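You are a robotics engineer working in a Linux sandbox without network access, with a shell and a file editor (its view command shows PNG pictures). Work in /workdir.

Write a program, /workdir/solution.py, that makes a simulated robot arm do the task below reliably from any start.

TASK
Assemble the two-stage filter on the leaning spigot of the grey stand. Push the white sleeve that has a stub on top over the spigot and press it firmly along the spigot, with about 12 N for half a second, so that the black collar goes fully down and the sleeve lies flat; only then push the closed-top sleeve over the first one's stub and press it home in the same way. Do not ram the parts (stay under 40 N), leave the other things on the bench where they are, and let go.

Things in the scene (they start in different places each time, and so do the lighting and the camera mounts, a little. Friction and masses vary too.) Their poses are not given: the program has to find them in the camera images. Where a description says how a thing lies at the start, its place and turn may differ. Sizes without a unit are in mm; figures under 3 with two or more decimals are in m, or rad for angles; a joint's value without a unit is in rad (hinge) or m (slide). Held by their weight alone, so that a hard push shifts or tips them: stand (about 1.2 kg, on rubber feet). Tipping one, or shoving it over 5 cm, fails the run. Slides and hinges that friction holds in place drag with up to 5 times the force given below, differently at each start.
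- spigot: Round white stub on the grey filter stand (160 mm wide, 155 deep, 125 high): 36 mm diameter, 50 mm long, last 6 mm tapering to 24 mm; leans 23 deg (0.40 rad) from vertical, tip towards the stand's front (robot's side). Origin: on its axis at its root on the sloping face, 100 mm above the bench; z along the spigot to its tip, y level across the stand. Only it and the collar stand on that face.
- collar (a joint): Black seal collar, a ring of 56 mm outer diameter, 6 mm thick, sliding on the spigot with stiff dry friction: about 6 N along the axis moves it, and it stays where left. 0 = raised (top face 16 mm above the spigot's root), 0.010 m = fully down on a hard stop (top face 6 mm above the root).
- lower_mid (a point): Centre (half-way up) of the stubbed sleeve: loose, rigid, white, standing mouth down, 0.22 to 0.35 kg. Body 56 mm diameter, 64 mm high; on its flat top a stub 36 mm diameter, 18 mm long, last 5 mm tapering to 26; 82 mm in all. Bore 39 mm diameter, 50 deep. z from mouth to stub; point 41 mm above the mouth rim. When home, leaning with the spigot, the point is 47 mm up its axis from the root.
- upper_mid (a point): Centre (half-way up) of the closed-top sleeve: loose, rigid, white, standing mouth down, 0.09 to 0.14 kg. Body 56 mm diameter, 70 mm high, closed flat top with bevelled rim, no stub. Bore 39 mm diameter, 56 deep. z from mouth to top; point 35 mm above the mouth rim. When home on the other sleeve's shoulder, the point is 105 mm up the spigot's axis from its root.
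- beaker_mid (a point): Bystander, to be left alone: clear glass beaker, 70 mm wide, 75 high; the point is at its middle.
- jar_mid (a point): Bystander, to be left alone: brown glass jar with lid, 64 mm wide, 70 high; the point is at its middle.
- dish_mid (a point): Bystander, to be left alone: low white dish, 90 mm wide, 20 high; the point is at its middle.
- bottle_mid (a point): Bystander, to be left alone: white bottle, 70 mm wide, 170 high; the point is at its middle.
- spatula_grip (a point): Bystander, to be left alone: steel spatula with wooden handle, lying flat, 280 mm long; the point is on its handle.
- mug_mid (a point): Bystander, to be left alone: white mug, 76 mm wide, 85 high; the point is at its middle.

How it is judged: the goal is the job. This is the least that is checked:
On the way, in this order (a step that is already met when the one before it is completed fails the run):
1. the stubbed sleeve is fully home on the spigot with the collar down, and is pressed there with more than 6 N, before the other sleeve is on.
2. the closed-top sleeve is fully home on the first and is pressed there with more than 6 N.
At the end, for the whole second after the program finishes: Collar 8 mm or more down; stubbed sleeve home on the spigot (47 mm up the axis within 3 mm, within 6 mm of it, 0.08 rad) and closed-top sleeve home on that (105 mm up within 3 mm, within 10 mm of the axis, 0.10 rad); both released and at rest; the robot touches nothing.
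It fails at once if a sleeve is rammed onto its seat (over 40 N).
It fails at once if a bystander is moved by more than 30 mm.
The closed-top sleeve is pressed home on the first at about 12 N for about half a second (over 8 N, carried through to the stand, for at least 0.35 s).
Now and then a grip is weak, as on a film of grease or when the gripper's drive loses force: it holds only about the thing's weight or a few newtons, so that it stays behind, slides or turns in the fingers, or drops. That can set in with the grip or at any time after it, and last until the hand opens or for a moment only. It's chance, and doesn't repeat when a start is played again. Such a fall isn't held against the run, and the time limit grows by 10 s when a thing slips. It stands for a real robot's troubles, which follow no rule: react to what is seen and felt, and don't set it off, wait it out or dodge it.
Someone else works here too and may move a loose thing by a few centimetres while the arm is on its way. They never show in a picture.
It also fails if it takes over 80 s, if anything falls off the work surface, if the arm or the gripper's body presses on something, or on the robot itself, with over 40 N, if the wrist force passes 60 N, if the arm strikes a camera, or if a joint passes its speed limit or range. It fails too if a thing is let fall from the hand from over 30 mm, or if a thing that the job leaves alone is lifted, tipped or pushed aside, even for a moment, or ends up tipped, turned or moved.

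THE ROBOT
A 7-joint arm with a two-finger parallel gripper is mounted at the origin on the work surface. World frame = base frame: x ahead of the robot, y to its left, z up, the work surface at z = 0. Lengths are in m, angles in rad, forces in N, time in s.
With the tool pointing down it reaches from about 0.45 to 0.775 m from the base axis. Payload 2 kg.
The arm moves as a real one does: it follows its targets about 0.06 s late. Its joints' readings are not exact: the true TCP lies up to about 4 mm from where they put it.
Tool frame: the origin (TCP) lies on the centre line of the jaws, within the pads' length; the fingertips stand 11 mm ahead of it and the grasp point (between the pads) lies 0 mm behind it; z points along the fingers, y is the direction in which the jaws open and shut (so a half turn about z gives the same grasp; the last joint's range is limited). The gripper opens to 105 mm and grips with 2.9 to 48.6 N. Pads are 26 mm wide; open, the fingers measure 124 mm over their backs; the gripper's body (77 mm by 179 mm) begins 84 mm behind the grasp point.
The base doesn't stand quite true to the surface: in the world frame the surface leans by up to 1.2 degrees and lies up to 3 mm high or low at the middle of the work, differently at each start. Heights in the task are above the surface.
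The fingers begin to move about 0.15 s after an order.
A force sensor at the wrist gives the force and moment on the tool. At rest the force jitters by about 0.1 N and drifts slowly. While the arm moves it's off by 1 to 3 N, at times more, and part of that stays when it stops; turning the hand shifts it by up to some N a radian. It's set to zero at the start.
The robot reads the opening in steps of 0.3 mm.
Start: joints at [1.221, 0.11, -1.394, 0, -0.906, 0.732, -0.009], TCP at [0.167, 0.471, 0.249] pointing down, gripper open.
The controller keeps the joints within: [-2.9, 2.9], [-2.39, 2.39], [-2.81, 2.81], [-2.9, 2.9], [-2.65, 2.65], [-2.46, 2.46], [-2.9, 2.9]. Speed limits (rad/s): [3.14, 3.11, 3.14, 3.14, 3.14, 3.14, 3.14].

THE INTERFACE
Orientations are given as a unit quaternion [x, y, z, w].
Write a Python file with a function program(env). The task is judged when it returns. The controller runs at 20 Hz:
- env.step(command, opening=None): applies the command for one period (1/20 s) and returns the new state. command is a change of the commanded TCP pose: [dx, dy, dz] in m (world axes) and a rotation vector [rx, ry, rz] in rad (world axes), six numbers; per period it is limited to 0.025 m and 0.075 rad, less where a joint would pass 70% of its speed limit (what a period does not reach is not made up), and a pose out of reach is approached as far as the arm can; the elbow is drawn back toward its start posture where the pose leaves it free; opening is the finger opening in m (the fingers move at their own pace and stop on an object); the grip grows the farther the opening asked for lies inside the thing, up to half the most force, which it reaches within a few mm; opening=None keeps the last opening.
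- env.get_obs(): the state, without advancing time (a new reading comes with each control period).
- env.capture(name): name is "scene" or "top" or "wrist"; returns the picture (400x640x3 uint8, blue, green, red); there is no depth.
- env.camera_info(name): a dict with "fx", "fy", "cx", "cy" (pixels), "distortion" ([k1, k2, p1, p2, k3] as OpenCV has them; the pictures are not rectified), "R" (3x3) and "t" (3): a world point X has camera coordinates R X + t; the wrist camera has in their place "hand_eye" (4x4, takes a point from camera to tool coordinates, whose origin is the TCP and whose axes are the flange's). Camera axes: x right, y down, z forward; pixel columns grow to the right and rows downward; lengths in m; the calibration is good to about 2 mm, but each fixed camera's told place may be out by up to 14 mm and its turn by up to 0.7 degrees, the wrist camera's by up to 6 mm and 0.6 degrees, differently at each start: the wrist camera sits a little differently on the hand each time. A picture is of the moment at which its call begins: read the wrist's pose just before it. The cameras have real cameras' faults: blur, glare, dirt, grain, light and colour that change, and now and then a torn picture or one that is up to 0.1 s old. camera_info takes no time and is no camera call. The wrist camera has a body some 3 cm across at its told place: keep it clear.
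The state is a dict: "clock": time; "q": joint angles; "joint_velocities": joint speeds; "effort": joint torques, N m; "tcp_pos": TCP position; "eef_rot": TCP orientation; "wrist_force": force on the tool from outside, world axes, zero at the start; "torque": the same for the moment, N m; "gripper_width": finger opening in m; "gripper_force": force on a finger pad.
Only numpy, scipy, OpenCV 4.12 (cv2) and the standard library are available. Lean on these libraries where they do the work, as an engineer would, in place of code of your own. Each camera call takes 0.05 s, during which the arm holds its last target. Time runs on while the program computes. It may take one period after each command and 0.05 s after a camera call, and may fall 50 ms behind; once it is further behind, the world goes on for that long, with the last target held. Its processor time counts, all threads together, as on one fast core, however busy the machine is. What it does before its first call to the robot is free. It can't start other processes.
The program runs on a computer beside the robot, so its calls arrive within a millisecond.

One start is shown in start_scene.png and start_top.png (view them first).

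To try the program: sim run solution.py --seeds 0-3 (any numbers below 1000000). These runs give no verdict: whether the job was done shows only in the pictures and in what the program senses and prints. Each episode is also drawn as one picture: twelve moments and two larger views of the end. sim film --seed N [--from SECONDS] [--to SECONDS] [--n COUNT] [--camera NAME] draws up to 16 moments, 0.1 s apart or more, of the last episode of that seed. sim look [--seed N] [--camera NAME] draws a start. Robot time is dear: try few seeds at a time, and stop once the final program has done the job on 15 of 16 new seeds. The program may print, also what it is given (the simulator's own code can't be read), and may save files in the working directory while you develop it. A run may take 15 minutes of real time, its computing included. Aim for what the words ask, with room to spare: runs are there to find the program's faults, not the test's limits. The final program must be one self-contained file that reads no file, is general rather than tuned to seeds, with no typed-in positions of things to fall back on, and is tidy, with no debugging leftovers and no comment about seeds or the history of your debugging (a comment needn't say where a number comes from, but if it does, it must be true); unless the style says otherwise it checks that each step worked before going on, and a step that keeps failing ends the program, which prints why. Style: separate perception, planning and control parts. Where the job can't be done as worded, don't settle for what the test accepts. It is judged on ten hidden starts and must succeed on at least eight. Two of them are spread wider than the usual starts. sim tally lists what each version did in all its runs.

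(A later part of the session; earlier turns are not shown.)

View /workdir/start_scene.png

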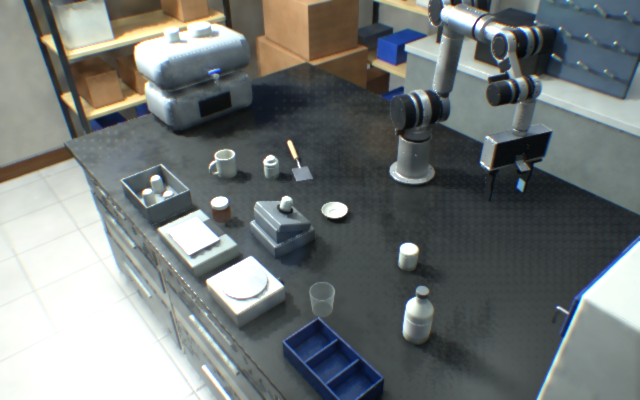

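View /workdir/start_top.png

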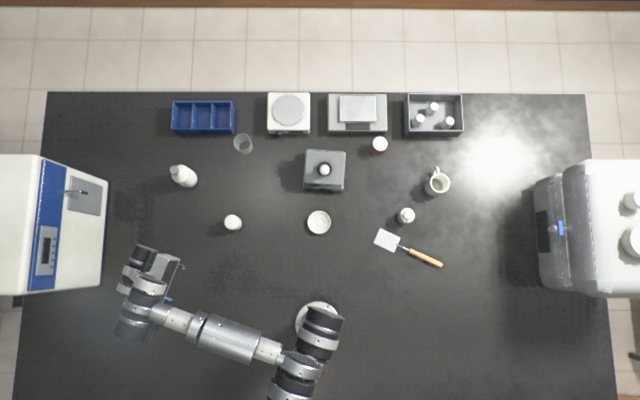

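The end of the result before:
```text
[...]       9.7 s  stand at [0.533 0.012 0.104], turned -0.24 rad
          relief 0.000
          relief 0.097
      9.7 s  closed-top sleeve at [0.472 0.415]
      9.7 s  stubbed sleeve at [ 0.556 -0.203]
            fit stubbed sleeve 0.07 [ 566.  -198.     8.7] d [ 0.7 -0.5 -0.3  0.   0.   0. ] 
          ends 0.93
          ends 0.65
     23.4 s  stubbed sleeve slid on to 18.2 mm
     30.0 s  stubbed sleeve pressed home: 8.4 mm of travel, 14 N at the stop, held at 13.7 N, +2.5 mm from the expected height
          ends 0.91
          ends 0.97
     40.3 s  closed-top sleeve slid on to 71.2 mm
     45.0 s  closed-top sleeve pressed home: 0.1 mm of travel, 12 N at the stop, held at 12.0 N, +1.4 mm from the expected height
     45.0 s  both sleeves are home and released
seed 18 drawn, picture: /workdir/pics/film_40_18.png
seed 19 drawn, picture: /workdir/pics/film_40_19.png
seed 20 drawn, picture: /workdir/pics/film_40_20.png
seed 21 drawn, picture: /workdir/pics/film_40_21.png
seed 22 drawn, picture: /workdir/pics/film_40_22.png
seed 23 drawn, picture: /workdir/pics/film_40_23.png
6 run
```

```bash
cd /workdir && cat -n solution.py | sed -n 1,520p
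```

```bash
cd /workdir && cat -n solution.py | sed -n 520,1200p
```

```text
     1	"""Assemble the two-stage filter on the leaning spigot of the stand.
     2	
     3	Perception fits 3D outline models to wrist-camera pictures, planning turns the poses found into
     4	hand poses, control moves the arm and regulates contact, and the job ties the three together.
     5	Each sleeve is slid on in the fingers, let go, and pressed home with the closed fingertips, so
     6	that the press does not depend on the grip. Lengths are in m unless marked as mm.
     7	"""
     8	from collections import Counter
     9	from dataclasses import dataclass, field
    10	from itertools import product
    11	
    12	import cv2
    13	import numpy as np
    14	from scipy.optimize import least_squares
    15	from scipy.spatial.transform import Rotation
    16	
    17	cv2.setNumThreads(1)
    18	
    19	MM = 1e-3
    20	UP = np.array([0.0, 0.0, 1.0])
    21	
    22	
    23	class Failure(Exception):
    24	    """The job cannot go on."""
    25	
    26	
    27	class Setback(Exception):
    28	    """An attempt went wrong and may be repeated."""
    29	
    30	
    31	# ================================================================================================
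    32	# Geometry: poses are 4x4 matrices
    33	# ================================================================================================
    34	
    35	def pose(position=(0, 0, 0), rotation=np.eye(3)):
    36	    out = np.eye(4)
    37	    out[:3, :3], out[:3, 3] = rotation, position
    38	    return out
    39	
    40	
    41	def turn(rotvec):
    42	    return cv2.Rodrigues(np.asarray(rotvec, float))[0]
    43	
    44	
    45	def inverse(frame):
    46	    return pose(-frame[:3, :3].T @ frame[:3, 3], frame[:3, :3].T)
    47	
    48	
    49	def apply(frame, points):
    50	    return points @ frame[:3, :3].T + frame[:3, 3]
    51	
    52	
    53	def shifted(frame, offset):
    54	    return pose(frame[:3, 3] + offset, frame[:3, :3])
    55	
    56	
    57	def at_height(frame, height):
    58	    return pose([*frame[:2, 3], height], frame[:3, :3])
    59	
    60	
    61	def nudged(frame, delta):
    62	    """The frame shifted by delta[:3] and turned about its origin by delta[3:], in parent axes."""
    63	    return pose(frame[:3, 3] + delta[:3], turn(delta[3:]) @ frame[:3, :3])
    64	
    65	
    66	def difference(goal, start):
    67	    """The delta that nudges start to goal."""
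    68	    return np.r_[goal[:3, 3] - start[:3, 3], Rotation.from_matrix(goal[:3, :3] @ start[:3, :3].T).as_rotvec()]
    69	
    70	
    71	def unit(vector):
    72	    return vector / np.maximum(np.linalg.norm(vector, axis=-1, keepdims=True), 1e-12)
    73	
    74	
    75	def heading(frame):
    76	    """Yaw of a frame whose y axis is about level."""
    77	    return float(np.arctan2(-frame[0, 1], frame[1, 1]))
    78	
    79	
    80	def bearing(point):
    81	    return float(np.arctan2(point[1], point[0]))
    82	
    83	
    84	def gap(a, b):
    85	    """Distance between two points, seen from above."""
    86	    return float(np.linalg.norm(a[:2] - b[:2]))
    87	
    88	
    89	def grid(reach, step):
    90	    ticks = step * np.arange(-round(reach / step), round(reach / step) + 1)
    91	    return np.stack(np.meshgrid(ticks, ticks, [0.0]), -1).reshape(-1, 3)
    92	
    93	
    94	# ================================================================================================
    95	# Models of the things
    96	# ================================================================================================
    97	
    98	LEAN = 0.40
    99	ROOT_HEIGHT = 100 * MM
   100	FACE_SIZE = np.array([125, 150, 0]) * MM    # the stand's sloping face, measured in pictures
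   101	SLEEVE_RADIUS = 28 * MM
   102	
   103	
   104	class Shape:
   105	    """A thing made of coaxial convex solids of revolution, and the edges it shows to an eye.
   106	
   107	    solids: profiles of (radius, height) in mm, from bottom to top.
   108	    polarity: for each solid +1 if it is brighter than its background, -1 if darker, 0 if unknown.
   109	    creases: {(radius, height): polarity} for corners that also show within the outline.
   110	    rim: (radius, height) of the circle by which the thing is first spotted from above.
   111	    lines: further edge points, as rows of point, tangent, outward direction and polarity.
   112	    """
   113	
   114	    def __init__(self, name, solids, polarity, creases, rim, lines=np.zeros((0, 10))):
   115	        self.name, self.polarity, self.lines = name, polarity, lines
   116	        self.solids = [np.array(solid, float) * MM for solid in solids]
   117	        self.rim = np.array(rim) * MM
   118	        self.radius, self.height = np.vstack(self.solids).max(0)
   119	        rings = []
   120	        for solid, sign in zip(solids, polarity):
   121	            capped = np.array([(0, solid[0][1]), *solid, (0, solid[-1][1])], float)
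   122	            faces = unit(np.diff(capped, axis=0)[:, ::-1] * [1, -1])
   123	            for i, corner in enumerate(solid):
   124	                angles = np.linspace(0, 2 * np.pi, int(1.6 * corner[0]), endpoint=False)
   125	                row = [*np.array(corner) * MM, *faces[i], *faces[i + 1], sign,
   126	                       corner in creases, creases.get(corner, 0), i == 0 and corner[1] > 1]
   127	                rings.append(np.c_[np.cos(angles), np.sin(angles), np.tile(row, (len(angles), 1))])
   128	        self.rings = np.vstack(rings)
   129	        self.hull = np.c_[self.rings[:, :2] * (self.rings[:, 2:3] + 2 * MM), self.rings[:, 3]]
   130	
   131	    def middle(self, place):
   132	        return apply(place, self.height / 2 * UP)
   133	
   134	    def edges(self, eye):
   135	        """Visible edge points, their tangents, their outward directions and their polarities."""
   136	        c, s, r, z, r_below, z_below, r_above, z_above, sign, crease, crease_sign, foot = self.rings.T
   137	        points = np.c_[r * c, r * s, z]
   138	        sight = eye - points
   139	        radial = sight[:, 0] * c + sight[:, 1] * s
   140	        below = r_below * radial + z_below * sight[:, 2] > 0
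   141	        above = r_above * radial + z_above * sight[:, 2] > 0
   142	        outline = (below != above) & ~((foot > 0) & below)
   143	        spread = r_below + r_above
   144	        rows = np.c_[points, -s, c, 0 * c, spread * c, spread * s, z_below + z_above,
   145	                     np.where(outline, sign, crease_sign)]
   146	        rows = np.vstack([rows[outline | (below & above & (crease > 0))], *self._limbs(eye), self.lines])
   147	        rows = rows[~self._hides(rows[:, :3], eye)]
   148	        return rows[:, :3], rows[:, 3:6], rows[:, 6:9], rows[:, 9]
   149	
   150	    def _limbs(self, eye):
   151	        """The straight outlines of the cylindrical parts."""
   152	        distance = np.hypot(eye[0], eye[1])
   153	        for solid, sign in zip(self.solids, self.polarity):
   154	            for (r0, z0), (r1, z1) in zip(solid, solid[1:]):
   155	                if r0 == r1 and distance > 1.05 * r0:
   156	                    count = int((z1 - z0) * distance / np.linalg.norm(eye - z0 * UP) / (4 * MM))
   157	                    for angle in bearing(eye) + np.array([-1, 1]) * np.arccos(r0 / distance):
   158	                        c, s = np.cos(angle), np.sin(angle)
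   159	                        rows = np.tile([r0 * c, r0 * s, 0, 0, 0, 1, c, s, 0, sign], (count, 1))
   160	                        rows[:, 2] = np.linspace(z0, z1, count + 2)[1:-1]
   161	                        yield rows
   162	
   163	    def _hides(self, points, eye):
   164	        """Which points lie behind the thing's own body."""
   165	        sight = eye - points
   166	        rise = np.where(np.abs(sight[:, 2]) < 1e-9, 1e-9, sight[:, 2])
   167	        nearest = -np.sum(points[:, :2] * sight[:, :2], 1) / (np.sum(sight[:, :2] ** 2, 1) + 1e-12)
   168	        hidden = np.zeros(len(points), bool)
   169	        for solid in self.solids:
   170	            for (r0, z0), (r1, z1) in zip(solid, solid[1:]):
   171	                if z1 > z0:
   172	                    ends = (np.array([[z0 + 0.2 * MM], [z1 - 0.2 * MM]]) - points[:, 2]) / rise
   173	                    enter, leave = np.maximum(ends.min(0), 0), np.minimum(ends.max(0), 1)
   174	                    closest = points[:, :2] + np.clip(nearest, enter, leave)[:, None] * sight[:, :2]
   175	                    hidden |= (enter < leave) & (np.hypot(*closest.T) < min(r0, r1) - 0.4 * MM)
   176	        return hidden
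   177	
   178	
   179	def face_edges():
   180	    """The four edges of the stand's sloping face, in the spigot's frame."""
   181	    x, y, _ = np.eye(3)
   182	    return np.array([[*(out + step * along) * FACE_SIZE / 2 - 0.7 * MM * UP, *along, *out, 0]
   183	                     for out, along in ((x, y), (-x, y), (y, x), (-y, x))
   184	                     for step in np.linspace(-0.88, 0.88, 22)])
   185	
   186	
   187	STUBBED = Shape("stubbed sleeve", [[(20, 1), (28, 1), (28, 64)], [(18, 64), (18, 77), (13, 82)]],
   188	                [1, 0], {(20, 1): 0, (28, 64): 0}, rim=(28, 64))
   189	CLOSED = Shape("closed-top sleeve", [[(20, 1), (28, 1), (28, 65), (23, 70)]], [1], {(20, 1): 0}, rim=(27, 66))
   190	BARE_STAND = Shape("stand", [[(28, 10), (28, 16)], [(18, 16), (18, 44), (12, 50)]],
   191	                   [-1, 1], {}, rim=(27, 16), lines=face_edges())
   192	LOADED_STAND = Shape("stand", [[(28, 2), (28, 70)], [(18, 70), (18, 83), (13, 88)]],
   193	                     [0, 0], {(28, 70): 0}, rim=(28, 70), lines=face_edges())
   194	BYSTANDERS = [
   195	    Shape("jar", [[(32, 0), (32, 70)]], [0], {(32, 70): 0}, rim=(32, 70)),
   196	    Shape("mug", [[(38, 0), (38, 85)]], [1], {(38, 85): 0}, rim=(38, 85)),
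   197	    Shape("beaker", [[(31, 0), (35, 75)]], [1], {(35, 75): 0}, rim=(35, 75)),
   198	    Shape("dish", [[(30, 0), (45, 20)]], [1], {(45, 20): 0}, rim=(45, 20)),
   199	    Shape("bottle", [[(35, 0), (35, 115), (16, 145)], [(17, 150), (17, 170)]], [1, 0], {}, rim=(17, 170)),
   200	]
   201	
   202	
   203	@dataclass(frozen=True)
   204	class Stage:
   205	    """One sleeve's assembly; heights are along the spigot's axis, from its root."""
   206	    sleeve: Shape
   207	    stand: Shape    # how the stand looks before this sleeve is on
   208	    tip: float      # the end of the pin that the sleeve goes over
   209	    seat: float     # where its mouth comes to rest unpressed
   210	    home: float     # where its mouth is when pressed home
   211	
   212	
   213	STAGES = [Stage(STUBBED, BARE_STAND, 50 * MM, 16 * MM, 6 * MM),
   214	          Stage(CLOSED, LOADED_STAND, 88 * MM, 70 * MM, 70 * MM)]
   215	
   216	
   217	def stand_rotation(yaw):
   218	    return turn(yaw * UP) @ turn([0, -LEAN, 0])
   219	
   220	
   221	def lying_pose(shape, middle, yaw):
   222	    """A sleeve on its side, with its top towards yaw."""
   223	    rotation = turn(yaw * UP) @ turn([0, np.pi / 2, 0])
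   224	    return pose([*middle[:2], SLEEVE_RADIUS] - rotation[:, 2] * shape.height / 2, rotation)
   225	
   226	
   227	def mouth_up_pose(shape, middle):
   228	    return pose([*middle[:2], shape.height], turn([0, np.pi, 0]))
   229	
   230	
   231	def posture(place):
   232	    return "standing" if place[2, 2] > 0.7 else "mouth up" if place[2, 2] < -0.7 else "lying"
   233	
   234	
   235	# ================================================================================================
   236	# Perception
   237	# ================================================================================================
   238	
   239	MOUNT_SPREAD = np.array([3.5 * MM] * 3 + [0.006] * 3)
   240	LYING_SPREAD = [5 * MM, 5 * MM, 2 * MM, 0.01, 0.01, 0.15]
   241	UPRIGHT_SPREAD = [4 * MM, 4 * MM, 2.5 * MM, 0.003, 0.003, 0.001]
   242	SEARCH_AREA = np.array([[0.20, -0.66], [0.80, 0.66]])
   243	CELL = 2 * MM
   244	SURE = 0.55     # edge support from which a thing counts as seen
   245	FAINT = 0.35    # enough for a thing at the place where it is expected
   246	STUB_RELIEF = 0.04
   247	NO_SHIFT = np.zeros((1, 3))
   248	
   249	
   250	class Camera:
   251	    """The wrist camera's lens and mount; the mount is refined during the run."""
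   252	
   253	    def __init__(self, info, size=(640, 400)):
   254	        self.matrix = np.array([[info["fx"], 0, info["cx"]], [0, info["fy"], info["cy"]], [0, 0, 1]])
   255	        self.maps = cv2.initUndistortRectifyMap(self.matrix, np.asarray(info["distortion"], float), None,
   256	                                                self.matrix, size, cv2.CV_32FC1)
   257	        self.told_mount = np.array(info["hand_eye"])
   258	        self.mount = self.told_mount
   259	
   260	    def pixels(self, points):
   261	        depth = np.maximum(points[..., 2:], 1e-3)
   262	        return points[..., :2] / depth * self.matrix.diagonal()[:2] + self.matrix[:2, 2]
   263	
   264	
   265	def hand_parts(opening):
   266	    """Corners of the boxes that stand between the camera and the scene, in the tool frame."""
   267	    jaw = opening / 2 / MM
   268	    boxes = [((-54, 0), (-13, 21), (-97, -92)), ((-10, 14), (-95, 95), (-92, -86))]
   269	    for side in (-1, 1):
   270	        boxes += [((-14, 14), (side * (jaw + 1), side * (jaw + 11)), (-20, 12)),
   271	                  ((-14, 14), (side * (jaw + 1), side * (jaw + 15)), (-84, -20)),
   272	                  ((-14, 14), (side * jaw, side * (jaw + 42)), (-86, -76))]
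   273	    return [np.stack(np.meshgrid(*box), -1).reshape(-1, 3) * MM for box in boxes]
   274	
   275	
   276	class View:
   277	    """One undistorted picture, its brightness gradient and the hand pose it was taken from."""
   278	
   279	    def __init__(self, camera, picture, tool, opening):
   280	        self.camera, self.tool = camera, tool
   281	        grey = cv2.remap(picture.astype(np.float32).mean(2), *camera.maps, cv2.INTER_LINEAR,
   282	                         borderMode=cv2.BORDER_REPLICATE)
   283	        self.grey = cv2.GaussianBlur(grey, (0, 0), 0.8)
   284	        self.gradient = np.dstack(gradients(self.grey))
   285	        strength = cv2.magnitude(*cv2.split(self.gradient))
   286	        self.noise = 1.0 + 2.0 * float(np.median(strength[::3, ::3]))
   287	        self.direction = self.gradient / np.sqrt(strength ** 2 + self.noise ** 2)[..., None]
   288	        self.free = np.zeros(grey.shape, np.uint8)
   289	        self.free[4:-4, 4:-4] = 1
   290	        for corners in hand_parts(opening):
   291	            self.cover(apply(tool, corners))
   292	
   293	    @property
   294	    def frame(self):
   295	        return self.tool @ self.camera.mount
   296	
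   297	    def project(self, points):
   298	        return self.camera.pixels(apply(inverse(self.frame), points))
   299	
   300	    def cover(self, points):
   301	        """Ignore the part of the picture that a convex body hides."""
   302	        cv2.fillConvexPoly(self.free, cv2.convexHull(self.project(points).astype(np.int32)), 0)
   303	        self.direction[self.free == 0] = 0
   304	
   305	    def sees(self, pixels):
   306	        return sample(self.free, pixels, cv2.INTER_NEAREST) > 0
   307	
   308	    def outline(self, shape, place):
   309	        """The shape's edge points in its own frame, with their pixels, normals and polarities."""
   310	        points, tangents, outward, polarity = shape.edges(apply(inverse(place), self.frame[:3, 3]))
   311	        pixels, ahead, outside = self.project(apply(place, points + np.array([0 * points, tangents, outward]) * MM))
   312	        normals = unit(ahead - pixels)[:, ::-1] * [1, -1]
   313	        normals *= np.where(np.sum(normals * (outside - pixels), 1) < 0, -1, 1)[:, None]
   314	        return points, pixels, normals, polarity
   315	
   316	    def agreement(self, shape, place, shifts, reversed_credit=0.3):
   317	        """Per shift and edge point: how well the picture agrees (up to 1), and whether it is in sight."""
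   318	        points, _, normals, polarity = self.outline(shape, place)
   319	        pixels = self.project(apply(place, points) + shifts[:, None])
   320	        direction = sample(self.direction, pixels)
   321	        across = -np.sum(direction * normals, 2)
   322	        along = direction[..., 0] * normals[:, 1] - direction[..., 1] * normals[:, 0]
   323	        credit = np.where(across * polarity < 0, reversed_credit, 1.0)
   324	        return credit * across ** 2 - along ** 2, self.sees(pixels), normals
   325	
   326	    def search(self, shape, place, shifts=NO_SHIFT):
   327	        """The shift of the pose at which the picture's edges agree best with the shape's."""
   328	        agreement, seen, _ = self.agreement(shape, place, shifts)
   329	        scores = agreement.mean(1) / np.maximum(seen.mean(1), 0.55)
   330	        at = scores.argmax()
   331	        return Sighting(shape, shifted(place, shifts[at]), float(scores[at]), float(seen[at].mean()))
   332	
   333	    def ends_score(self, shape, place, shifts):
   334	        """The agreement of the worse of the outline's upper and lower ends, at the best shift."""
   335	        agreement, seen, normals = self.agreement(shape, place, shifts, reversed_credit=1.0)
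   336	        ends = [agreement[:, end].sum(1) / np.maximum(seen[:, end].sum(1), 5)
   337	                for end in (normals[:, 1] > 0.45, normals[:, 1] < -0.45)]
   338	        return float(np.min(ends, 0).max())
   339	
   340	    def match(self, shape, place, reach):
   341	        """For each edge point the best edge within reach pixels: point, pixel, normal, weight."""
   342	        points, pixels, normals, polarity = self.outline(shape, place)
   343	        steps = np.arange(-reach, reach + 0.1, 0.5)
   344	        trail = pixels[:, None] + steps[:, None] * normals[:, None]
   345	        gradient = sample(self.gradient, trail)
   346	        across = -np.sum(gradient * normals[:, None], 2)
   347	        strength = np.abs(across) ** 3 / (np.sum(gradient ** 2, 2) + 1e-6)
   348	        strength *= np.where(across * polarity[:, None] < 0, 0.3, 1.0)
   349	        left, middle, right = strength[:, :-2], strength[:, 1:-1], strength[:, 2:]
   350	        merit = np.sqrt(middle) * np.exp(-0.5 * (steps[1:-1] / (0.7 * reach)) ** 2)
   351	        merit *= (middle >= left) & (middle > right) & self.sees(trail[:, 1:-1])
   352	        peak = np.arange(len(points)), merit.argmax(1)
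   353	        curvature = np.minimum((left + right - 2 * middle)[peak], -1e-6)
   354	        offset = steps[1:-1][peak[1]] + 0.25 * (left - right)[peak] / curvature
   355	        good = (merit[peak] > 0) & (middle[peak] > 0.7 * self.noise) & self.sees(pixels[None])[0]
   356	        weight = middle[peak] / np.hypot(middle[peak], 2 * self.noise)
   357	        return points[good], (pixels + offset[:, None] * normals)[good], normals[good], weight[good]
   358	
   359	    def from_above(self, height, area):
   360	        """Brightness and visibility on a level plane, in cells of CELL."""
   361	        plane = np.array([[CELL, 0, area[0, 0]], [0, CELL, area[0, 1]], [0, 0, height], [0, 0, 1]])
   362	        homography = self.camera.matrix @ inverse(self.frame)[:3] @ plane
   363	        size = tuple(int(n) for n in (area[1] - area[0]) / CELL)
   364	        flags = cv2.INTER_LINEAR | cv2.WARP_INVERSE_MAP
   365	        return (cv2.warpPerspective(self.grey, homography, size, flags=flags, borderMode=cv2.BORDER_REPLICATE),
   366	                cv2.warpPerspective(self.free, homography, size, flags=flags))
   367	
   368	
   369	@dataclass
   370	class Sighting:
   371	    shape: Shape
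   372	    place: np.ndarray
   373	    score: float        # agreement of the outline with the picture's edges, up to 1
   374	    seen: float = 1.0   # share of the outline that is in sight
   375	
   376	    @property
   377	    def middle(self):
   378	        return self.shape.middle(self.place)
   379	
   380	
   381	def best(sightings):
   382	    return max(sightings, key=lambda sighting: sighting.score, default=None)
   383	
   384	
   385	def gradients(image):
   386	    return [cv2.Scharr(image, cv2.CV_32F, *order, scale=1 / 32) for order in ((1, 0), (0, 1))]
   387	
   388	
   389	def sample(image, pixels, interpolation=cv2.INTER_LINEAR):
   390	    return cv2.remap(image, pixels.astype(np.float32), None, interpolation)
   391	
   392	
   393	def fit(shape, place, views, spread, reaches=(5, 3, 2), calibrate=False):
   394	    """Refine a pose so that the shape's edges fall on the pictures' edges.
   395	
   396	    spread holds the standard deviations of the first guess: three shifts and three turns, in
   397	    world axes. With calibrate, the camera's mount is fitted as well.
   398	    """
   399	    camera, guess = views[0].camera, place
   400	    sigma = np.r_[spread, MOUNT_SPREAD] if calibrate else np.array(spread, float)
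   401	
   402	    def unpack(x):
   403	        delta = x * sigma
   404	        return nudged(guess, delta[:6]), nudged(camera.told_mount, delta[6:]) if calibrate else camera.mount
   405	
   406	    def residuals(x, matches, scale):
   407	        trial, mount = unpack(x)
   408	        rows = [x]
   409	        for view, (points, pixels, normals, weight) in zip(views, matches):
   410	            miss = camera.pixels(apply(inverse(view.tool @ mount) @ trial, points)) - pixels
   411	            miss = np.sum(miss * normals, 1) / scale
   412	            rows.append(0.6 * weight * np.sign(miss) * np.sqrt(np.log1p(miss ** 2)))
   413	        return np.concatenate(rows)
   414	
   415	    x = np.zeros(len(sigma))
   416	    for reach in reaches:
   417	        matches = [view.match(shape, place, reach) for view in views]
   418	        x = least_squares(residuals, x, args=(matches, reach / 4), method="lm", ftol=1e-3, xtol=1e-3,
   419	                          x_scale=1.0, max_nfev=12 * len(x)).x
   420	        place, camera.mount = unpack(x)
   421	    return Sighting(shape, place, float(np.mean([view.search(shape, place).score for view in views])))
   422	
   423	
   424	def peaks(score, floor, count, area):
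   425	    rows, columns = np.nonzero((score == cv2.dilate(score, np.ones((9, 9), np.uint8))) & (score > floor))
   426	    order = np.argsort(-score[rows, columns])[:count]
   427	    return area[0] + CELL * np.c_[columns[order], rows[order]]
   428	
   429	
   430	def circles(view, radius, height, count, area):
   431	    """Centres of the level circles of that radius and height that stand out most."""
   432	    grey, free = view.from_above(height, area)
   433	    gx, gy = gradients(grey)
   434	    norm = free / (gx ** 2 + gy ** 2 + (2 * view.noise) ** 2)
   435	    half = int(radius / CELL) + 3
   436	    y, x = np.mgrid[-half:half + 1, -half:half + 1].astype(np.float32)
   437	    ring = np.exp(-0.5 * (np.hypot(x, y) - radius / CELL) ** 2)
   438	    ring /= ring.sum() * (x ** 2 + y ** 2 + 1e-6)
   439	    score = (cv2.filter2D((gx ** 2 - gy ** 2) * norm, -1, (x ** 2 - y ** 2) * ring)
   440	             + cv2.filter2D(2 * gx * gy * norm, -1, 2 * x * y * ring))
   441	    return peaks(score, 0.15, count, area)
   442	
   443	
   444	def bright_patches(view, count, area):
   445	    """Centres of sleeve-sized patches that are brighter than their surroundings."""
   446	    grey, free = view.from_above(SLEEVE_RADIUS, area)
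   447	    free = free.astype(np.float32)
   448	    small, large = (cv2.GaussianBlur(np.log(grey + 10) * free, (0, 0), size / CELL)
   449	                    / (cv2.GaussianBlur(free, (0, 0), size / CELL) + 1e-6) for size in (16 * MM, 36 * MM))
   450	    return peaks((small - large) * free, 0.04, count, area)
   451	
   452	
   453	def distinct(items, spacing, position=lambda item: item):
   454	    kept = []
   455	    for item in items:
   456	        if all(gap(position(item), position(other)) > spacing for other in kept):
   457	            kept.append(item)
   458	    return kept
   459	
   460	
   461	def ranked(sightings):
   462	    return distinct(sorted(sightings, key=lambda s: -s.score), 40 * MM, lambda s: s.middle)
   463	
   464	
   465	def confirm(shape, place, views):
   466	    """Score a pose in all the views that see it, letting each view be a little out."""
   467	    found = [view.search(shape, place, grid(9 * MM, 1.5 * MM)) for view in views]
   468	    weights = np.array([max(sighting.seen - 0.4, 1e-6) for sighting in found])
   469	    position = np.average([sighting.place[:3, 3] for sighting in found], 0, weights)
   470	    score = weights @ [sighting.score for sighting in found] / max(weights.sum(), 0.4)
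   471	    return Sighting(shape, pose(position, place[:3, :3]), float(score))
   472	
   473	
   474	def around(point, reach):
   475	    return np.array([point[:2] - reach, point[:2] + reach])
   476	
   477	
   478	def find_upright(shape, views, count=4, area=SEARCH_AREA):
   479	    spots = distinct([spot for view in views for spot in circles(view, *shape.rim, count, area)], 8 * MM)
   480	    return ranked(confirm(shape, pose([*spot, 0]), views) for spot in spots)
   481	
   482	
   483	def locate_upright(shape, view, near):
   484	    """A standing thing's exact pose in a close view; the bench's height is known only roughly."""
   485	    rough = best(view.search(shape, at_height(near, height), grid(9 * MM, 1 * MM))
   486	                 for height in np.arange(-12, 19, 3) * MM)
   487	    return fit(shape, rough.place, [view], UPRIGHT_SPREAD, (3, 2))
   488	
   489	
   490	def find_lying(shape, views, is_free, area=SEARCH_AREA):
   491	    spots = [(spot, view) for view in views for spot in bright_patches(view, 10, area) if is_free(spot)]
   492	    found = []
   493	    for spot, view in distinct(spots, 15 * MM, lambda item: item[0]):
   494	        rough = best(view.search(shape, lying_pose(shape, spot, yaw), grid(15 * MM, 2.5 * MM))
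   495	                     for yaw in np.arange(-np.pi, np.pi, np.pi / 12))
   496	        if rough.score > FAINT:
   497	            found.append(confirm(shape, fit(shape, rough.place, [view], LYING_SPREAD).place, views))
   498	    return ranked(found)
   499	
   500	
   501	def find_stand(shape, views, area=SEARCH_AREA):
   502	    radius, height = shape.rim
   503	    found = []
   504	    for view in views:
   505	        for spot in circles(view, radius, ROOT_HEIGHT + height * np.cos(LEAN), 5, area):
   506	            places = [pose([*(spot - height * rotation[:2, 2]), ROOT_HEIGHT], rotation)
   507	                      for rotation in map(stand_rotation, np.arange(-1.0, 1.01, 0.1))]
   508	            found.append(best(view.search(shape, place, grid(3 * MM, 1.5 * MM)) for place in places))
   509	    found.sort(key=lambda sighting: -sighting.score)
   510	    return best(confirm(shape, sighting.place, views) for sighting in found[:4])
   511	
   512	
   513	def top_relief(place, views):
   514	    """Relative variation of brightness over a standing sleeve's top: high with a stub, else low."""
   515	    disc = grid(19 * MM, 2 * MM)
   516	    disc = disc[np.linalg.norm(disc, axis=1) < 19 * MM] + CLOSED.height * UP
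   517	    reliefs = []
   518	    for view in views:
   519	        sighting = view.search(CLOSED, place, grid(9 * MM, 1 * MM))
   520	        pixels = view.project(apply(sighting.place, disc))[None]
```

```text
   520	        pixels = view.project(apply(sighting.place, disc))[None]
   521	        if sighting.score > 0.45 and view.sees(pixels).mean() > 0.9:
   522	            values = sample(view.grey, pixels)[view.sees(pixels)]
   523	            reliefs.append(values.std() / values.mean())
   524	    return float(np.median(reliefs)) if reliefs else STUB_RELIEF
   525	
   526	
   527	def shows_bore(shape, place, views):
   528	    """Whether what looks like a standing sleeve has a dark hole in its top."""
   529	    disc = grid(26 * MM, 1.5 * MM)
   530	    radius = np.linalg.norm(disc, axis=1)
   531	    ratios = []
   532	    for view in views:
   533	        sighting = view.search(shape, place, grid(9 * MM, 1 * MM))
   534	        pixels = view.project(apply(sighting.place, disc + shape.height * UP))[None]
   535	        if view.sees(pixels).mean() > 0.9:
   536	            values = sample(view.grey, pixels)[0]
   537	            ratios.append(np.median(values[radius < 16 * MM]) / np.median(values[abs(radius - 24 * MM) < 2 * MM]))
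   538	    return bool(ratios) and np.median(ratios) < 0.8
   539	
   540	
   541	def groove_depth(place, view):
   542	    """Darkness of thin rings near a lying sleeve's supposed mouth: the real mouth has two grooves."""
   543	    up = place[:3, :3].T @ UP
   544	    along = np.arange(2.5, 15.5, 0.5)[:, None] * MM * UP
   545	    points = np.array([SLEEVE_RADIUS * turn(angle * UP) @ up + along for angle in np.linspace(-0.6, 0.6, 9)])
   546	    profile = sample(view.grey, view.project(apply(place, points))).mean(0, keepdims=True)
   547	    return float(cv2.morphologyEx(profile, cv2.MORPH_BLACKHAT, np.ones((1, 11), np.uint8)).mean())
   548	
   549	
   550	def find_in_hand(shape, view, expected):
   551	    """The held sleeve's pose in the tool frame, or None if it is not about where it should be.
   552	
   553	    The sleeve's sides look the same however it slides, so it is judged by its two ends.
   554	    """
   555	    tool = view.tool
   556	    place = fit(shape, tool @ expected, [view], [2.5 * MM] * 3 + [0.015] * 3).place
   557	    if view.ends_score(shape, place, grid(0.5 * MM, 0.5 * MM) @ tool[:3, [0, 2, 1]].T) < 0.3:
   558	        return None
   559	    return pose(apply(inverse(tool), place[:3, 3]), expected[:3, :3])
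   560	
   561	
   562	# ================================================================================================
   563	# Planning
   564	# ================================================================================================
   565	
   566	FINGERTIP = 11 * MM
   567	GRASP_HEIGHT = 38 * MM      # about the sleeves' centre of mass
   568	OPEN, SQUEEZE, SHUT = 82 * MM, 45 * MM, 0.0
   569	SHOULDER, HAND_LENGTH = 0.27 * UP, 0.316    # fitted to the arm's joint and TCP readings
   570	HAND_POINTS = MM * np.array(                # open fingers, body, wrist, bracket and camera
   571	    [(x, y, z) for x in (-13, 13) for y in (-52, -41, 41, 52) for z in (11, -15, -45)]
   572	    + [(x, y, z) for x in (-39, 0, 39) for y in range(-90, 91, 30) for z in (-80, -115, -150)]
   573	    + [(x, y, z) for x in (-45, 45) for y in (-45, 45) for z in (-220, -320)]
   574	    + [(-55, 0, -90), (-97, -24, -150), (-97, -24, -185)])
   575	TRAVEL_ROOM = 25 * MM
   576	CARRY_HEIGHT = 0.15     # of the TCP: a held sleeve clears all the low things, seen or not
   577	
   578	
   579	@dataclass
   580	class World:
   581	    """What is known about the bench."""
   582	    stand: np.ndarray = None
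   583	    bystanders: list = field(default_factory=list)
   584	    sleeves: dict = field(default_factory=dict)     # poses of those that are loose on the bench
   585	    seated: set = field(default_factory=set)        # those left on the stand
   586	    free_spots: list = field(default_factory=list)  # where sleeves have stood
   587	    blocked: list = field(default_factory=list)     # grasps that ran into something
   588	
   589	    def clearance(self, points, ignore=None):
   590	        """Least distance from the points to anything on the bench but the sleeve to ignore."""
   591	        if self.stand is None:
   592	            return np.inf
   593	        level = pose([*self.stand[:2, 3], 0], turn(heading(self.stand) * UP))
   594	        local = apply(inverse(level), points)
   595	        stack = (153 * MM, 190 * MM, 240 * MM)[len(self.seated)]
   596	        prisms = [(np.max(np.abs(local[:, :2]) - 85 * MM, 1), 127 * MM),
   597	                  (np.hypot(local[:, 0] + 20 * MM, local[:, 1]) - 42 * MM, stack)]
   598	        things = [(s.middle, *solid.max(0)) for s in self.bystanders for solid in s.shape.solids]
   599	        things += [(shape.middle(place), 35 * MM, shape.height)
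   600	                   for shape, place in self.sleeves.items() if shape is not ignore]
   601	        prisms += [(np.linalg.norm(points[:, :2] - centre[:2], axis=1) - radius, height)
   602	                   for centre, radius, height in things]
   603	        return float(min(np.maximum(side, points[:, 2] - height).min() for side, height in prisms))
   604	
   605	    def room(self, tool, ignore=None):
   606	        return self.clearance(apply(tool, HAND_POINTS), ignore)
   607	
   608	
   609	def hand_rotation(yaw, tilt=0.0):
   610	    """Fingers down and camera towards yaw; with a positive tilt the fingers point that way too."""
   611	    return turn(yaw * UP) @ turn([0, np.pi - tilt, 0])
   612	
   613	
   614	def survey_poses():
   615	    """Three high views that together take in the part of the bench within reach."""
   616	    return [pose([0.38, y, 0.47], hand_rotation(0.2 * y, 0.30)) for y in (0.40, 0.08, -0.24)]
   617	
   618	
   619	def viewpoint(camera, target, rotation, distance, pixel):
   620	    """The hand pose from which the target appears at that pixel and distance."""
   621	    ray = np.linalg.solve(camera.matrix, [*pixel, 1.0]) * distance
   622	    return pose(target - rotation @ apply(camera.mount, ray), rotation)
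   623	
   624	
   625	def calibration_poses(camera, stand):
   626	    """Views of the stand turned widely enough to tell its pose from the camera's mounting error."""
   627	    return [viewpoint(camera, stand[:3, 3], hand_rotation(heading(stand) + yaw, tilt), 0.31, (335, 125))
   628	            for yaw, tilt in ((-0.8, 0.1), (0.0, 0.45), (0.8, 0.1))]
   629	
   630	
   631	def hand_cost(world, tool, sleeve):
   632	    """Penalty for too little room, for awkward reach, and for lining the hand up with the forearm."""
   633	    room = world.room(tool, sleeve)
   634	    reach = np.linalg.norm(apply(tool, -HAND_LENGTH * UP) - SHOULDER)
   635	    outward = tool[:2, 2] @ unit(tool[:2, 3])
   636	    tried = any(np.all(np.abs(difference(tool, other)) < [15 * MM] * 3 + [0.35] * 3) for other in world.blocked)
   637	    return (np.interp(room, [-1e-6, 0, 25 * MM, 55 * MM], [100, 3, 0.6, 0]) + 5 * tried
   638	            + 200 * max(0.28 - reach, reach - 0.78, 0) + 4 * max(outward - 0.45, 0))
   639	
   640	
   641	def cheapest(world, sleeve, options):
   642	    """The hand pose of the cheapest (cost, pose) option; it must not collide."""
   643	    tool = min(options, key=lambda option: option[0], default=(0, None))[1]
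   644	    if tool is None or world.room(tool, sleeve) < 0:
   645	        raise Failure(f"there is no room for the hand at the {sleeve.name}")
   646	    return tool
   647	
   648	
   649	def yaws_near(point):
   650	    return bearing(point) + np.linspace(-1.6, 1.6, 17)
   651	
   652	
   653	def plan_upright_grasp(world, sleeve):
   654	    """The grasp from above with the most room, turned no further from the stand than it needs."""
   655	    point = apply(world.sleeves[sleeve], GRASP_HEIGHT * UP)
   656	    tools = [pose(point, hand_rotation(yaw)) for yaw in yaws_near(point)]
   657	    return cheapest(world, sleeve, [(hand_cost(world, tool, sleeve) + 0.3 * abs(heading(tool) - heading(world.stand)),
   658	                                     tool) for tool in tools])
   659	
   660	
   661	def plan_slanted_grasp(world, sleeve):
   662	    """A grasp of a fallen sleeve, slanted so that the hand can give it a quarter turn.
   663	
   664	    A lying sleeve needs the fingers to point towards its mouth. Where there is no room for
   665	    that, another slant at least lets it be moved to a free spot.
   666	    """
   667	    place = world.sleeves[sleeve]
   668	    point = apply(place, GRASP_HEIGHT * UP)
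   669	    tilts = [0.9, 0.78, 0.6, 0.45]
   670	    if posture(place) == "lying":
   671	        approaches = [(bearing(-side * place[:3, 2]), side) for side in (1, -1)]
   672	        tilts += [0.0, -0.3, -0.6, -0.8]
   673	    else:
   674	        approaches = [(yaw, side) for yaw in yaws_near(point) for side in (1, -1)]
   675	    options = []
   676	    for yaw, side in approaches:
   677	        if abs(yaw - bearing(point)) < 2.2:
   678	            for tilt, offset in product(tilts, (0.0, -8 * MM, 8 * MM)):
   679	                tool = pose(point, hand_rotation(yaw, side * tilt)) @ pose([0, offset, 0])
   680	                cost = hand_cost(world, tool, sleeve) + (abs(tilt - 0.78) if tilt > 0 else 3.0)
   681	                options.append((cost + 0.1 * abs(yaw) + 120 * abs(offset), tool))
   682	    return cheapest(world, sleeve, options)
   683	
   684	
   685	def plan_set_down(world, sleeve, held, near, yaw_now):
   686	    """The hand pose that puts the held sleeve down at the point near, or on another free spot.
   687	
   688	    It is stood up if the hand can tilt that far, and otherwise laid on its side.
   689	    """
   690	    tilt, height = np.arctan2(-held[0, 2], -held[2, 2]), GRASP_HEIGHT
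   691	    laying = abs(tilt) > 1.3
   692	    if laying:
   693	        tilt, height = tilt - np.sign(tilt) * np.pi / 2, SLEEVE_RADIUS
   694	    grasped = apply(held, GRASP_HEIGHT * UP)
   695	    options = []
   696	    for place in [near, *world.free_spots]:
   697	        spot = np.array([*place[:2], height])
   698	        crowding = max(SLEEVE_RADIUS + 25 * MM - world.clearance(spot[None] * [1, 1, 0], sleeve), 0)
   699	        for yaw in yaws_near(spot):
   700	            rotation = hand_rotation(yaw, tilt)
   701	            tool = pose(spot - rotation @ grasped, rotation)
   702	            cost = hand_cost(world, tool, sleeve) + 200 * crowding + 3 * gap(spot, near) + 0.15 * abs(yaw - yaw_now)
   703	            if laying:      # it will be gripped again from the other side
   704	                cost += hand_cost(world, pose(spot, hand_rotation(yaw, -tilt)), sleeve)
   705	            options.append((cost, tool))
   706	    return cheapest(world, sleeve, options)
   707	
   708	
   709	def over_spigot(stand, held, height, forward=0.0):
   710	    """The hand pose that has the held sleeve's mouth at that height on the spigot's axis."""
   711	    rotation = stand[:3, :3] @ hand_rotation(0.0)
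   712	    return pose(apply(stand, np.array([-forward, 0, height])) - rotation @ held[:3, 3], rotation)
   713	
   714	
   715	def route(world, start, goal, lowest, load=np.zeros((0, 3)), ignore=None):
   716	    """Corners of a path up, across and down, just high enough for the hand and its load.
   717	
   718	    A large turn goes by way of the wrist's middle position.
   719	    """
   720	    points = np.vstack([HAND_POINTS, load])
   721	    rises = np.arange(0.0, 0.25, 0.01)
   722	
   723	    def clear_above(end):
   724	        raised = [at_height(end, max(lowest, end[2, 3]) + rise) for rise in rises]
   725	        return next((p for p in raised if world.clearance(apply(p, points), ignore) > TRAVEL_ROOM), raised[-1])
   726	
   727	    ends = clear_above(start), clear_above(goal)
   728	    for height in lowest + rises:
   729	        across = [at_height(end, max(height, end[2, 3])) for end in ends]
   730	        if abs(heading(goal) - heading(start)) > 2.4:
   731	            halfway = (across[0][:3, 3] + across[1][:3, 3]) / 2
   732	            across.insert(1, pose(halfway, hand_rotation((heading(goal) + heading(start)) / 2)))
   733	        swept = [apply(nudged(a, difference(b, a) * share), points)
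   734	                 for a, b in zip(across, across[1:]) for share in np.linspace(0, 1, 20)]
   735	        if world.clearance(np.vstack(swept), ignore) > 0.8 * TRAVEL_ROOM:
   736	            break
   737	    return [*across, goal]
   738	
   739	
   740	# ================================================================================================
   741	# Control
   742	# ================================================================================================
   743	
   744	PERIOD = 0.05
   745	TOUCH_FORCE, PRESS_FORCE, MOST_FORCE = 3.5, 12.0, 32.0
   746	FIRM_GRIP = 17.0    # a sound grip reads about 24 N
   747	PRESS_PERIODS = 12
   748	
   749	
   750	def smooth_path(corners, speed, turn_rate=1.1, ramp=7):
   751	    """One pose per period along the corners, filtered so that the speed changes gently."""
   752	    samples = []
   753	    for start, goal in zip(corners, corners[1:]):
   754	        delta = difference(goal, start)
   755	        duration = max(np.linalg.norm(delta[:3]) / speed, np.linalg.norm(delta[3:]) / turn_rate)
   756	        count = int(np.ceil(duration / PERIOD - 1e-6))
   757	        samples += [nudged(start, delta * (i + 1) / count) for i in range(count)]
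   758	    samples = np.array([corners[0]] * (ramp - 1) + samples + [corners[-1]] * ramp)
   759	    window = np.hanning(ramp + 2)[1:-1]
   760	    blend = np.lib.stride_tricks.sliding_window_view(samples, ramp, axis=0) @ (window / window.sum())
   761	    return [pose(m[:3, 3], r) for m, r in zip(blend, Rotation.from_matrix(blend[:, :3, :3]).as_matrix())]
   762	
   763	
   764	class Arm:
   765	    def __init__(self, env):
   766	        self.env = env
   767	        self.read(env.get_obs())
   768	        self.target, self.zero = self.tool, np.zeros(3)
   769	
   770	    def read(self, state):
   771	        self.tool = pose(state["tcp_pos"], Rotation.from_quat(state["eef_rot"]).as_matrix())
   772	        self.raw_force = np.array(state["wrist_force"])
   773	        self.width, self.grip_force = state["gripper_width"], state["gripper_force"]
   774	        self.clock = state["clock"]
   775	
   776	    @property
   777	    def force(self):
   778	        return self.raw_force - self.zero
   779	
   780	    @property
   781	    def has_sleeve(self):
   782	        return abs(self.width - 2 * SLEEVE_RADIUS) < 4 * MM
   783	
   784	    @property
   785	    def grips_firmly(self):
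   786	        return self.has_sleeve and self.grip_force > FIRM_GRIP
   787	
   788	    def step(self, target=None, opening=None):
   789	        target = self.target if target is None else target
   790	        self.read(self.env.step(difference(target, self.target), opening))
   791	        self.target = target
   792	
   793	    def wait(self, periods, opening=None):
   794	        for _ in range(periods):
   795	            self.step(opening=opening)
< truncated lines 277-429 >
...elf.turn_over(sleeve)
   949	                self.say(f"{sleeve.name} is {posture(self.world.sleeves[sleeve])} now")
   950	            self.put_on(stage, self.pick(sleeve))
   951	        self.press(stage)
   952	
   953	    # ---- looking -------------------------------------------------------------------------------
   954	
   955	    def look(self):
   956	        self.arm.read(self.env.get_obs())
   957	        return View(self.camera, self.env.capture("wrist"), self.arm.tool, self.arm.width)
   958	
   959	    def go(self, tool, opening, lowest=0.2, ignore=None):
   960	        self.arm.move(*route(self.world, self.arm.target, tool, lowest, ignore=ignore), opening=opening)
   961	
   962	    def look_from(self, tool, opening=SHUT):
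   963	        self.go(tool, opening)
   964	        return self.look()
   965	
   966	    def look_at(self, point, yaw, opening=SHUT, distance=0.32, tilt=0.1):
   967	        """Look at a point from the given distance, or from further off if things are in the way."""
   968	        for extra in np.arange(0.0, 0.2, 0.02):
   969	            tool = viewpoint(self.camera, point, hand_rotation(yaw, tilt), distance + extra, (320, 150))
   970	            if self.world.room(tool) > TRAVEL_ROOM:
   971	                break
   972	        return self.look_from(tool, opening)
   973	
   974	    def survey(self):
   975	        """Find the stand, the sleeves and the bystanders, and calibrate the camera's mount."""
   976	        for _ in range(3):
   977	            views = [self.look_from(tool) for tool in survey_poses()]
   978	            stand = find_stand(BARE_STAND, views)
   979	            if stand is None or stand.score < FAINT:
   980	                continue
   981	            close = [self.look_from(tool) for tool in calibration_poses(self.camera, stand.place)]
   982	            stand = find_stand(BARE_STAND, close[1:2], around(stand.place[:3, 3], 0.12)) or stand
   983	            stand = fit(BARE_STAND, stand.place, close, [8 * MM] * 3 + [0.012, 0.012, 0.1],
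   984	                        (10, 7, 5, 3, 2, 2), calibrate=True)
   985	            if stand.score > 0.5:
   986	                break
   987	            self.camera.mount = self.camera.told_mount
   988	        else:
   989	            raise Failure("the stand cannot be found")
   990	        self.world.stand, self.first_views = stand.place, views
   991	        self.say(f"stand at {stand.place[:3, 3].round(3)}, turned {heading(stand.place):.2f} rad")
   992	        self.sort_out(views, close)
   993	
   994	    def sort_out(self, views, close):
   995	        """Tell the two sleeves from the bystanders and from each other."""
   996	        world = self.world
   997	        others = [s for shape in BYSTANDERS for s in find_upright(shape, views, 3)[:2]
   998	                  if s.score > 0.45 and gap(s.middle, world.stand[:3, 3]) > 0.1]
   999	        sleeves = [s for s in find_upright(CLOSED, views) if s.score > 0.45
  1000	                   and all(s.score > other.score or gap(s.middle, other.middle) > 30 * MM for other in others)][:2]
  1001	        world.bystanders = [s for s in others if all(gap(s.middle, t.middle) > 50 * MM for t in sleeves)]
  1002	        reliefs = [top_relief(s.place, views + close) for s in sleeves]
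  1003	        if len(sleeves) == 2 and max(reliefs) < 2 * min(reliefs):
  1004	            reliefs = [top_relief(s.place, [self.look_at(s.middle, bearing(s.middle), tilt=0.5)]) for s in sleeves]
  1005	        divide = np.mean(reliefs) if len(sleeves) == 2 else STUB_RELIEF
  1006	        for sighting, relief in zip(sleeves, reliefs):
  1007	            shape = STUBBED if relief > divide else CLOSED
  1008	            world.sleeves[shape] = sighting.place
  1009	            self.say(f"{shape.name} at {sighting.place[:2, 3].round(3)}")
  1010	
  1011	    def find_again(self, sleeve):
  1012	        """Search the bench, first below the hand, for a sleeve that is not where it was."""
  1013	        world = self.world
  1014	
  1015	        def is_free(point):
  1016	            return world.clearance(np.array([[*point[:2], 0.01]]), sleeve) > 10 * MM
  1017	
  1018	        below = self.arm.tool[:3, 3] * [1, 1, 0]
  1019	        first = viewpoint(self.camera, below, hand_rotation(bearing(below), 0.2), 0.6, (370, 130))
  1020	        for tools in ([first], survey_poses()):
  1021	            views = [self.look_from(tool) for tool in tools]
  1022	            lying = [s for s in find_lying(sleeve, views, is_free)
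  1023	                     if confirm(sleeve, s.place, self.first_views).score < 0.55 * s.score]  # not there before
  1024	            found = best(s for s in find_upright(sleeve, views) + lying if is_free(s.middle))
  1025	            if found is not None and found.score > SURE:
  1026	                place = found.place
  1027	                if posture(place) == "standing" and shows_bore(sleeve, place, views):
  1028	                    place = mouth_up_pose(sleeve, found.middle)
  1029	                world.sleeves[sleeve] = place
  1030	                self.say(f"{sleeve.name} found {posture(place)} at {found.middle[:2].round(3)}")
  1031	                return
  1032	        raise Setback("it is nowhere to be seen")
  1033	
  1034	    def sight_upright(self, sleeve, view):
  1035	        """Update the standing sleeve's pose from a close view; returns how far it has moved."""
  1036	        known = pose(self.world.sleeves.pop(sleeve)[:3, 3])
  1037	        found = locate_upright(sleeve, view, known)
  1038	        if found.score < 0.65:
  1039	            moved = view.search(sleeve, known, grid(70 * MM, 2 * MM)).place
  1040	            found = best([found, locate_upright(sleeve, view, moved)])
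  1041	        if found.score < 0.45:
  1042	            raise Setback("it is not where it was")
  1043	        self.world.sleeves[sleeve] = pose(found.place[:3, 3])
  1044	        return gap(found.place[:3, 3], known[:3, 3])
  1045	
  1046	    def sight_fallen(self, sleeve):
  1047	        """Look straight down on a fallen sleeve, to fix its pose and to tell which end is its mouth."""
  1048	        known = self.world.sleeves.pop(sleeve)
  1049	        middle = sleeve.middle(known)
  1050	        view = self.look_at(middle, bearing(middle))
  1051	
  1052	        def refine(places, spread):
  1053	            rough = best(view.search(sleeve, place, grid(24 * MM, 1.5 * MM)) for place in places)
  1054	            return fit(sleeve, rough.place, [view], spread)
  1055	
  1056	        if posture(known) == "lying":
  1057	            yaws = bearing(known[:3, 2]) + np.linspace(-0.3, 0.3, 7)
  1058	            ends = [refine([lying_pose(sleeve, middle, yaw + flip) for yaw in yaws], LYING_SPREAD)
  1059	                    for flip in (0, np.pi)]
  1060	            found = max(ends, key=lambda sighting: groove_depth(sighting.place, view))
  1061	        else:
  1062	            found = refine([known], UPRIGHT_SPREAD)
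  1063	        if found.score < 0.45 or (posture(known) == "lying" and groove_depth(found.place, view) < 3):
  1064	            raise Setback("it is not where it seemed to be")
  1065	        self.world.sleeves[sleeve] = found.place
  1066	
  1067	    def sight_stand(self, stage, view):
  1068	        """Update the stand's pose from a view close to where the sleeve goes on."""
  1069	        stand = self.world.stand
  1070	        found = view.search(stage.stand, stand, grid(3 * MM, 1 * MM))
  1071	        spread = [2 * MM, 2 * MM, 1 * MM, 0.003, 0.003, 0.01]
  1072	        if found.score < 0.45:
  1073	            moved = find_stand(stage.stand, [view], around(stand[:3, 3], 0.12))
  1074	            if moved is not None and moved.score > found.score + 0.1:
  1075	                yaw = heading(moved.place) - heading(stand)
  1076	                stand = pose([*moved.place[:2, 3], stand[2, 3]], turn(yaw * UP) @ stand[:3, :3])
  1077	                spread = [6 * MM, 6 * MM, 1 * MM, 0.003, 0.003, 0.1]
  1078	        found = fit(stage.stand, stand, [view], spread)
  1079	        if found.score > FAINT:
  1080	            self.world.stand = found.place
  1081	        return found.score > FAINT
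  1082	
  1083	    def check_hold(self, sleeve, expected):
  1084	        """The held sleeve's pose in the tool frame (None if it has slipped), and the view used.
  1085	
  1086	        If alarms keep coming, poor light is likelier than a slip, and touch has to decide.
  1087	        """
  1088	        for _ in range(2):
  1089	            view = self.look()
  1090	            held = find_in_hand(sleeve, view, expected) if self.arm.has_sleeve else None
  1091	            if held is not None or not self.arm.has_sleeve:
  1092	                return held, view
  1093	        self.slip_alarms[sleeve] += 1
  1094	        return (expected if self.slip_alarms[sleeve] > 2 else None), view
  1095	
  1096	    # ---- handling ------------------------------------------------------------------------------
  1097	
  1098	    def pick(self, sleeve):
  1099	        """Lift the standing sleeve just off the bench; returns its pose in the tool frame."""
  1100	        arm, world = self.arm, self.world
  1101	        grasp = plan_upright_grasp(world, sleeve)
  1102	        if gap(grasp[:3, 3], arm.target[:3, 3]) > 0.1:
  1103	            self.sight_upright(sleeve, self.look_at(grasp[:3, 3], heading(grasp), OPEN, distance=0.34, tilt=0.0))
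  1104	        for _ in range(3):
  1105	            grasp = plan_upright_grasp(world, sleeve)
  1106	            hover = shifted(grasp, (sleeve.height - GRASP_HEIGHT + FINGERTIP + 22 * MM) * UP)
  1107	            self.go(hover, OPEN, hover[2, 3], ignore=sleeve)
  1108	            if self.sight_upright(sleeve, self.look()) < 6 * MM:
  1109	                break
  1110	        grasp = pose(apply(world.sleeves[sleeve], GRASP_HEIGHT * UP), grasp[:3, :3])
  1111	        world.free_spots.append(grasp[:3, 3])
  1112	        held = self.take(sleeve, grasp)
  1113	        arm.move(shifted(arm.target, 18 * MM * UP), speed=0.12)
  1114	        held = self.check_hold(sleeve, held)[0]
  1115	        if held is None or not arm.grips_firmly:
  1116	            arm.move(grasp, speed=0.04, stop=arm.pushed(5.0))
  1117	            arm.grip(OPEN)
  1118	            arm.move(hover, speed=0.2)
  1119	            raise Setback("the grip failed as it was lifted")
  1120	        return held
  1121	
  1122	    def take(self, sleeve, grasp):
  1123	        """Close in from the present pose and grip; returns the sleeve's pose in the tool frame."""
  1124	        arm, start = self.arm, self.arm.target
  1125	        if not arm.move(grasp, speed=0.09, stop=arm.pushed(7.0)):
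  1126	            self.world.blocked.append(grasp)
  1127	            arm.move(start, speed=0.2)
  1128	            raise Setback("the fingers touched something on the way in")
  1129	        for _ in range(2):
  1130	            arm.grip(SQUEEZE)
  1131	            arm.wait(1)
  1132	            if arm.grips_firmly:
  1133	                break
  1134	            self.say(f"{sleeve.name}: no firm grip ({arm.grip_force:.0f} N at {arm.width / MM:.0f} mm)")
  1135	            arm.grip(OPEN)
  1136	        else:
  1137	            arm.move(start, speed=0.2)
  1138	            raise Setback("the fingers did not get hold of it")
  1139	        held = inverse(arm.tool) @ self.world.sleeves[sleeve]
  1140	        centred = apply(held, GRASP_HEIGHT * UP) * [1, 0, 1]    # the jaws centre it and square it up
  1141	        return pose(centred, turn([0, np.arctan2(held[0, 2], held[2, 2]), 0])) @ pose(-GRASP_HEIGHT * UP)
  1142	
  1143	    def carry(self, sleeve, held, goal, lowest):
  1144	        arm = self.arm
  1145	        corners = route(self.world, arm.target, goal, lowest, apply(held, sleeve.hull[::4]), ignore=sleeve)
  1146	        if not arm.move(*corners, speed=0.3, stop=lambda: not arm.has_sleeve):
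  1147	            self.world.sleeves.pop(sleeve, None)
  1148	            arm.wait(10)
  1149	            raise Setback("it fell out of the fingers")
  1150	
  1151	    def set_down(self, sleeve, held, near, slide=0.0):
  1152	        """Put the held sleeve on the bench by touch, let go and back away; it may hang lower by slide."""
  1153	        arm = self.arm
  1154	        goal = plan_set_down(self.world, sleeve, held, near, heading(arm.target))
  1155	        self.carry(sleeve, held, shifted(goal, (18 * MM + slide) * UP), CARRY_HEIGHT + slide)
  1156	        arm.tare()
  1157	        arm.feel(UP, lambda: arm.tool[2, 3] - goal[2, 3], -12 * MM, lambda _: 18 * MM)
  1158	        self.world.sleeves[sleeve] = goal @ held
  1159	        arm.grip(OPEN)
  1160	        arm.move(shifted(arm.target, 50 * MM * UP - 30 * MM * arm.target[:3, 2]), speed=0.25)
  1161	
  1162	    def turn_over(self, sleeve):
  1163	        """Give a fallen sleeve a quarter turn: from mouth up to lying, or from lying to standing."""
  1164	        self.sight_fallen(sleeve)
  1165	        grasp = plan_slanted_grasp(self.world, sleeve)
  1166	        back = shifted(grasp, 40 * MM * UP - 35 * MM * grasp[:3, 2])
  1167	        self.go(back, OPEN, 0.16)
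  1168	        try:
  1169	            self.set_down(sleeve, self.take(sleeve, grasp), grasp[:3, 3])
  1170	        except Setback:
  1171	            self.world.sleeves.pop(sleeve, None)
  1172	            raise
  1173	
  1174	    def put_on(self, stage, held):
  1175	        """Carry the sleeve to the stand, slide it on and leave it with the fingers clear above it."""
  1176	        arm, world, sleeve = self.arm, self.world, stage.sleeve
  1177	        origin = world.sleeves.pop(sleeve)[:3, 3]
  1178	        beside = over_spigot(world.stand, held, stage.tip + 24 * MM, forward=45 * MM)
  1179	        self.carry(sleeve, held, beside, CARRY_HEIGHT)
  1180	        seen, view = self.check_hold(sleeve, held)
  1181	        if seen is None:
  1182	            self.set_down(sleeve, held, origin, slide=24 * MM)
  1183	            raise Setback("it slipped on the way")
  1184	        held = seen
  1185	        view.cover(apply(view.tool @ held, sleeve.hull))
  1186	        if not self.sight_stand(stage, view):
  1187	            self.set_down(sleeve, held, origin)
  1188	            self.sight_stand(stage, self.look_at(world.stand[:3, 3], heading(world.stand), distance=0.42, tilt=LEAN))
  1189	            raise Setback("the stand was not where it had been")
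  1190	        stand, axis = world.stand, world.stand[:3, 2]
  1191	
  1192	        def mouth():
  1193	            return (inverse(stand) @ arm.tool @ held)[2, 3]
  1194	
  1195	        arm.move(over_spigot(stand, held, stage.tip + 24 * MM), over_spigot(stand, held, stage.tip + 14 * MM),
  1196	                 speed=0.2)
  1197	        arm.tare()
  1198	        if not arm.slide_on(axis, mouth, stage):
  1199	            arm.move(over_spigot(stand, held, stage.tip + 30 * MM), speed=0.1)
  1200	            self.set_down(sleeve, held, origin, slide=18 * MM)
```

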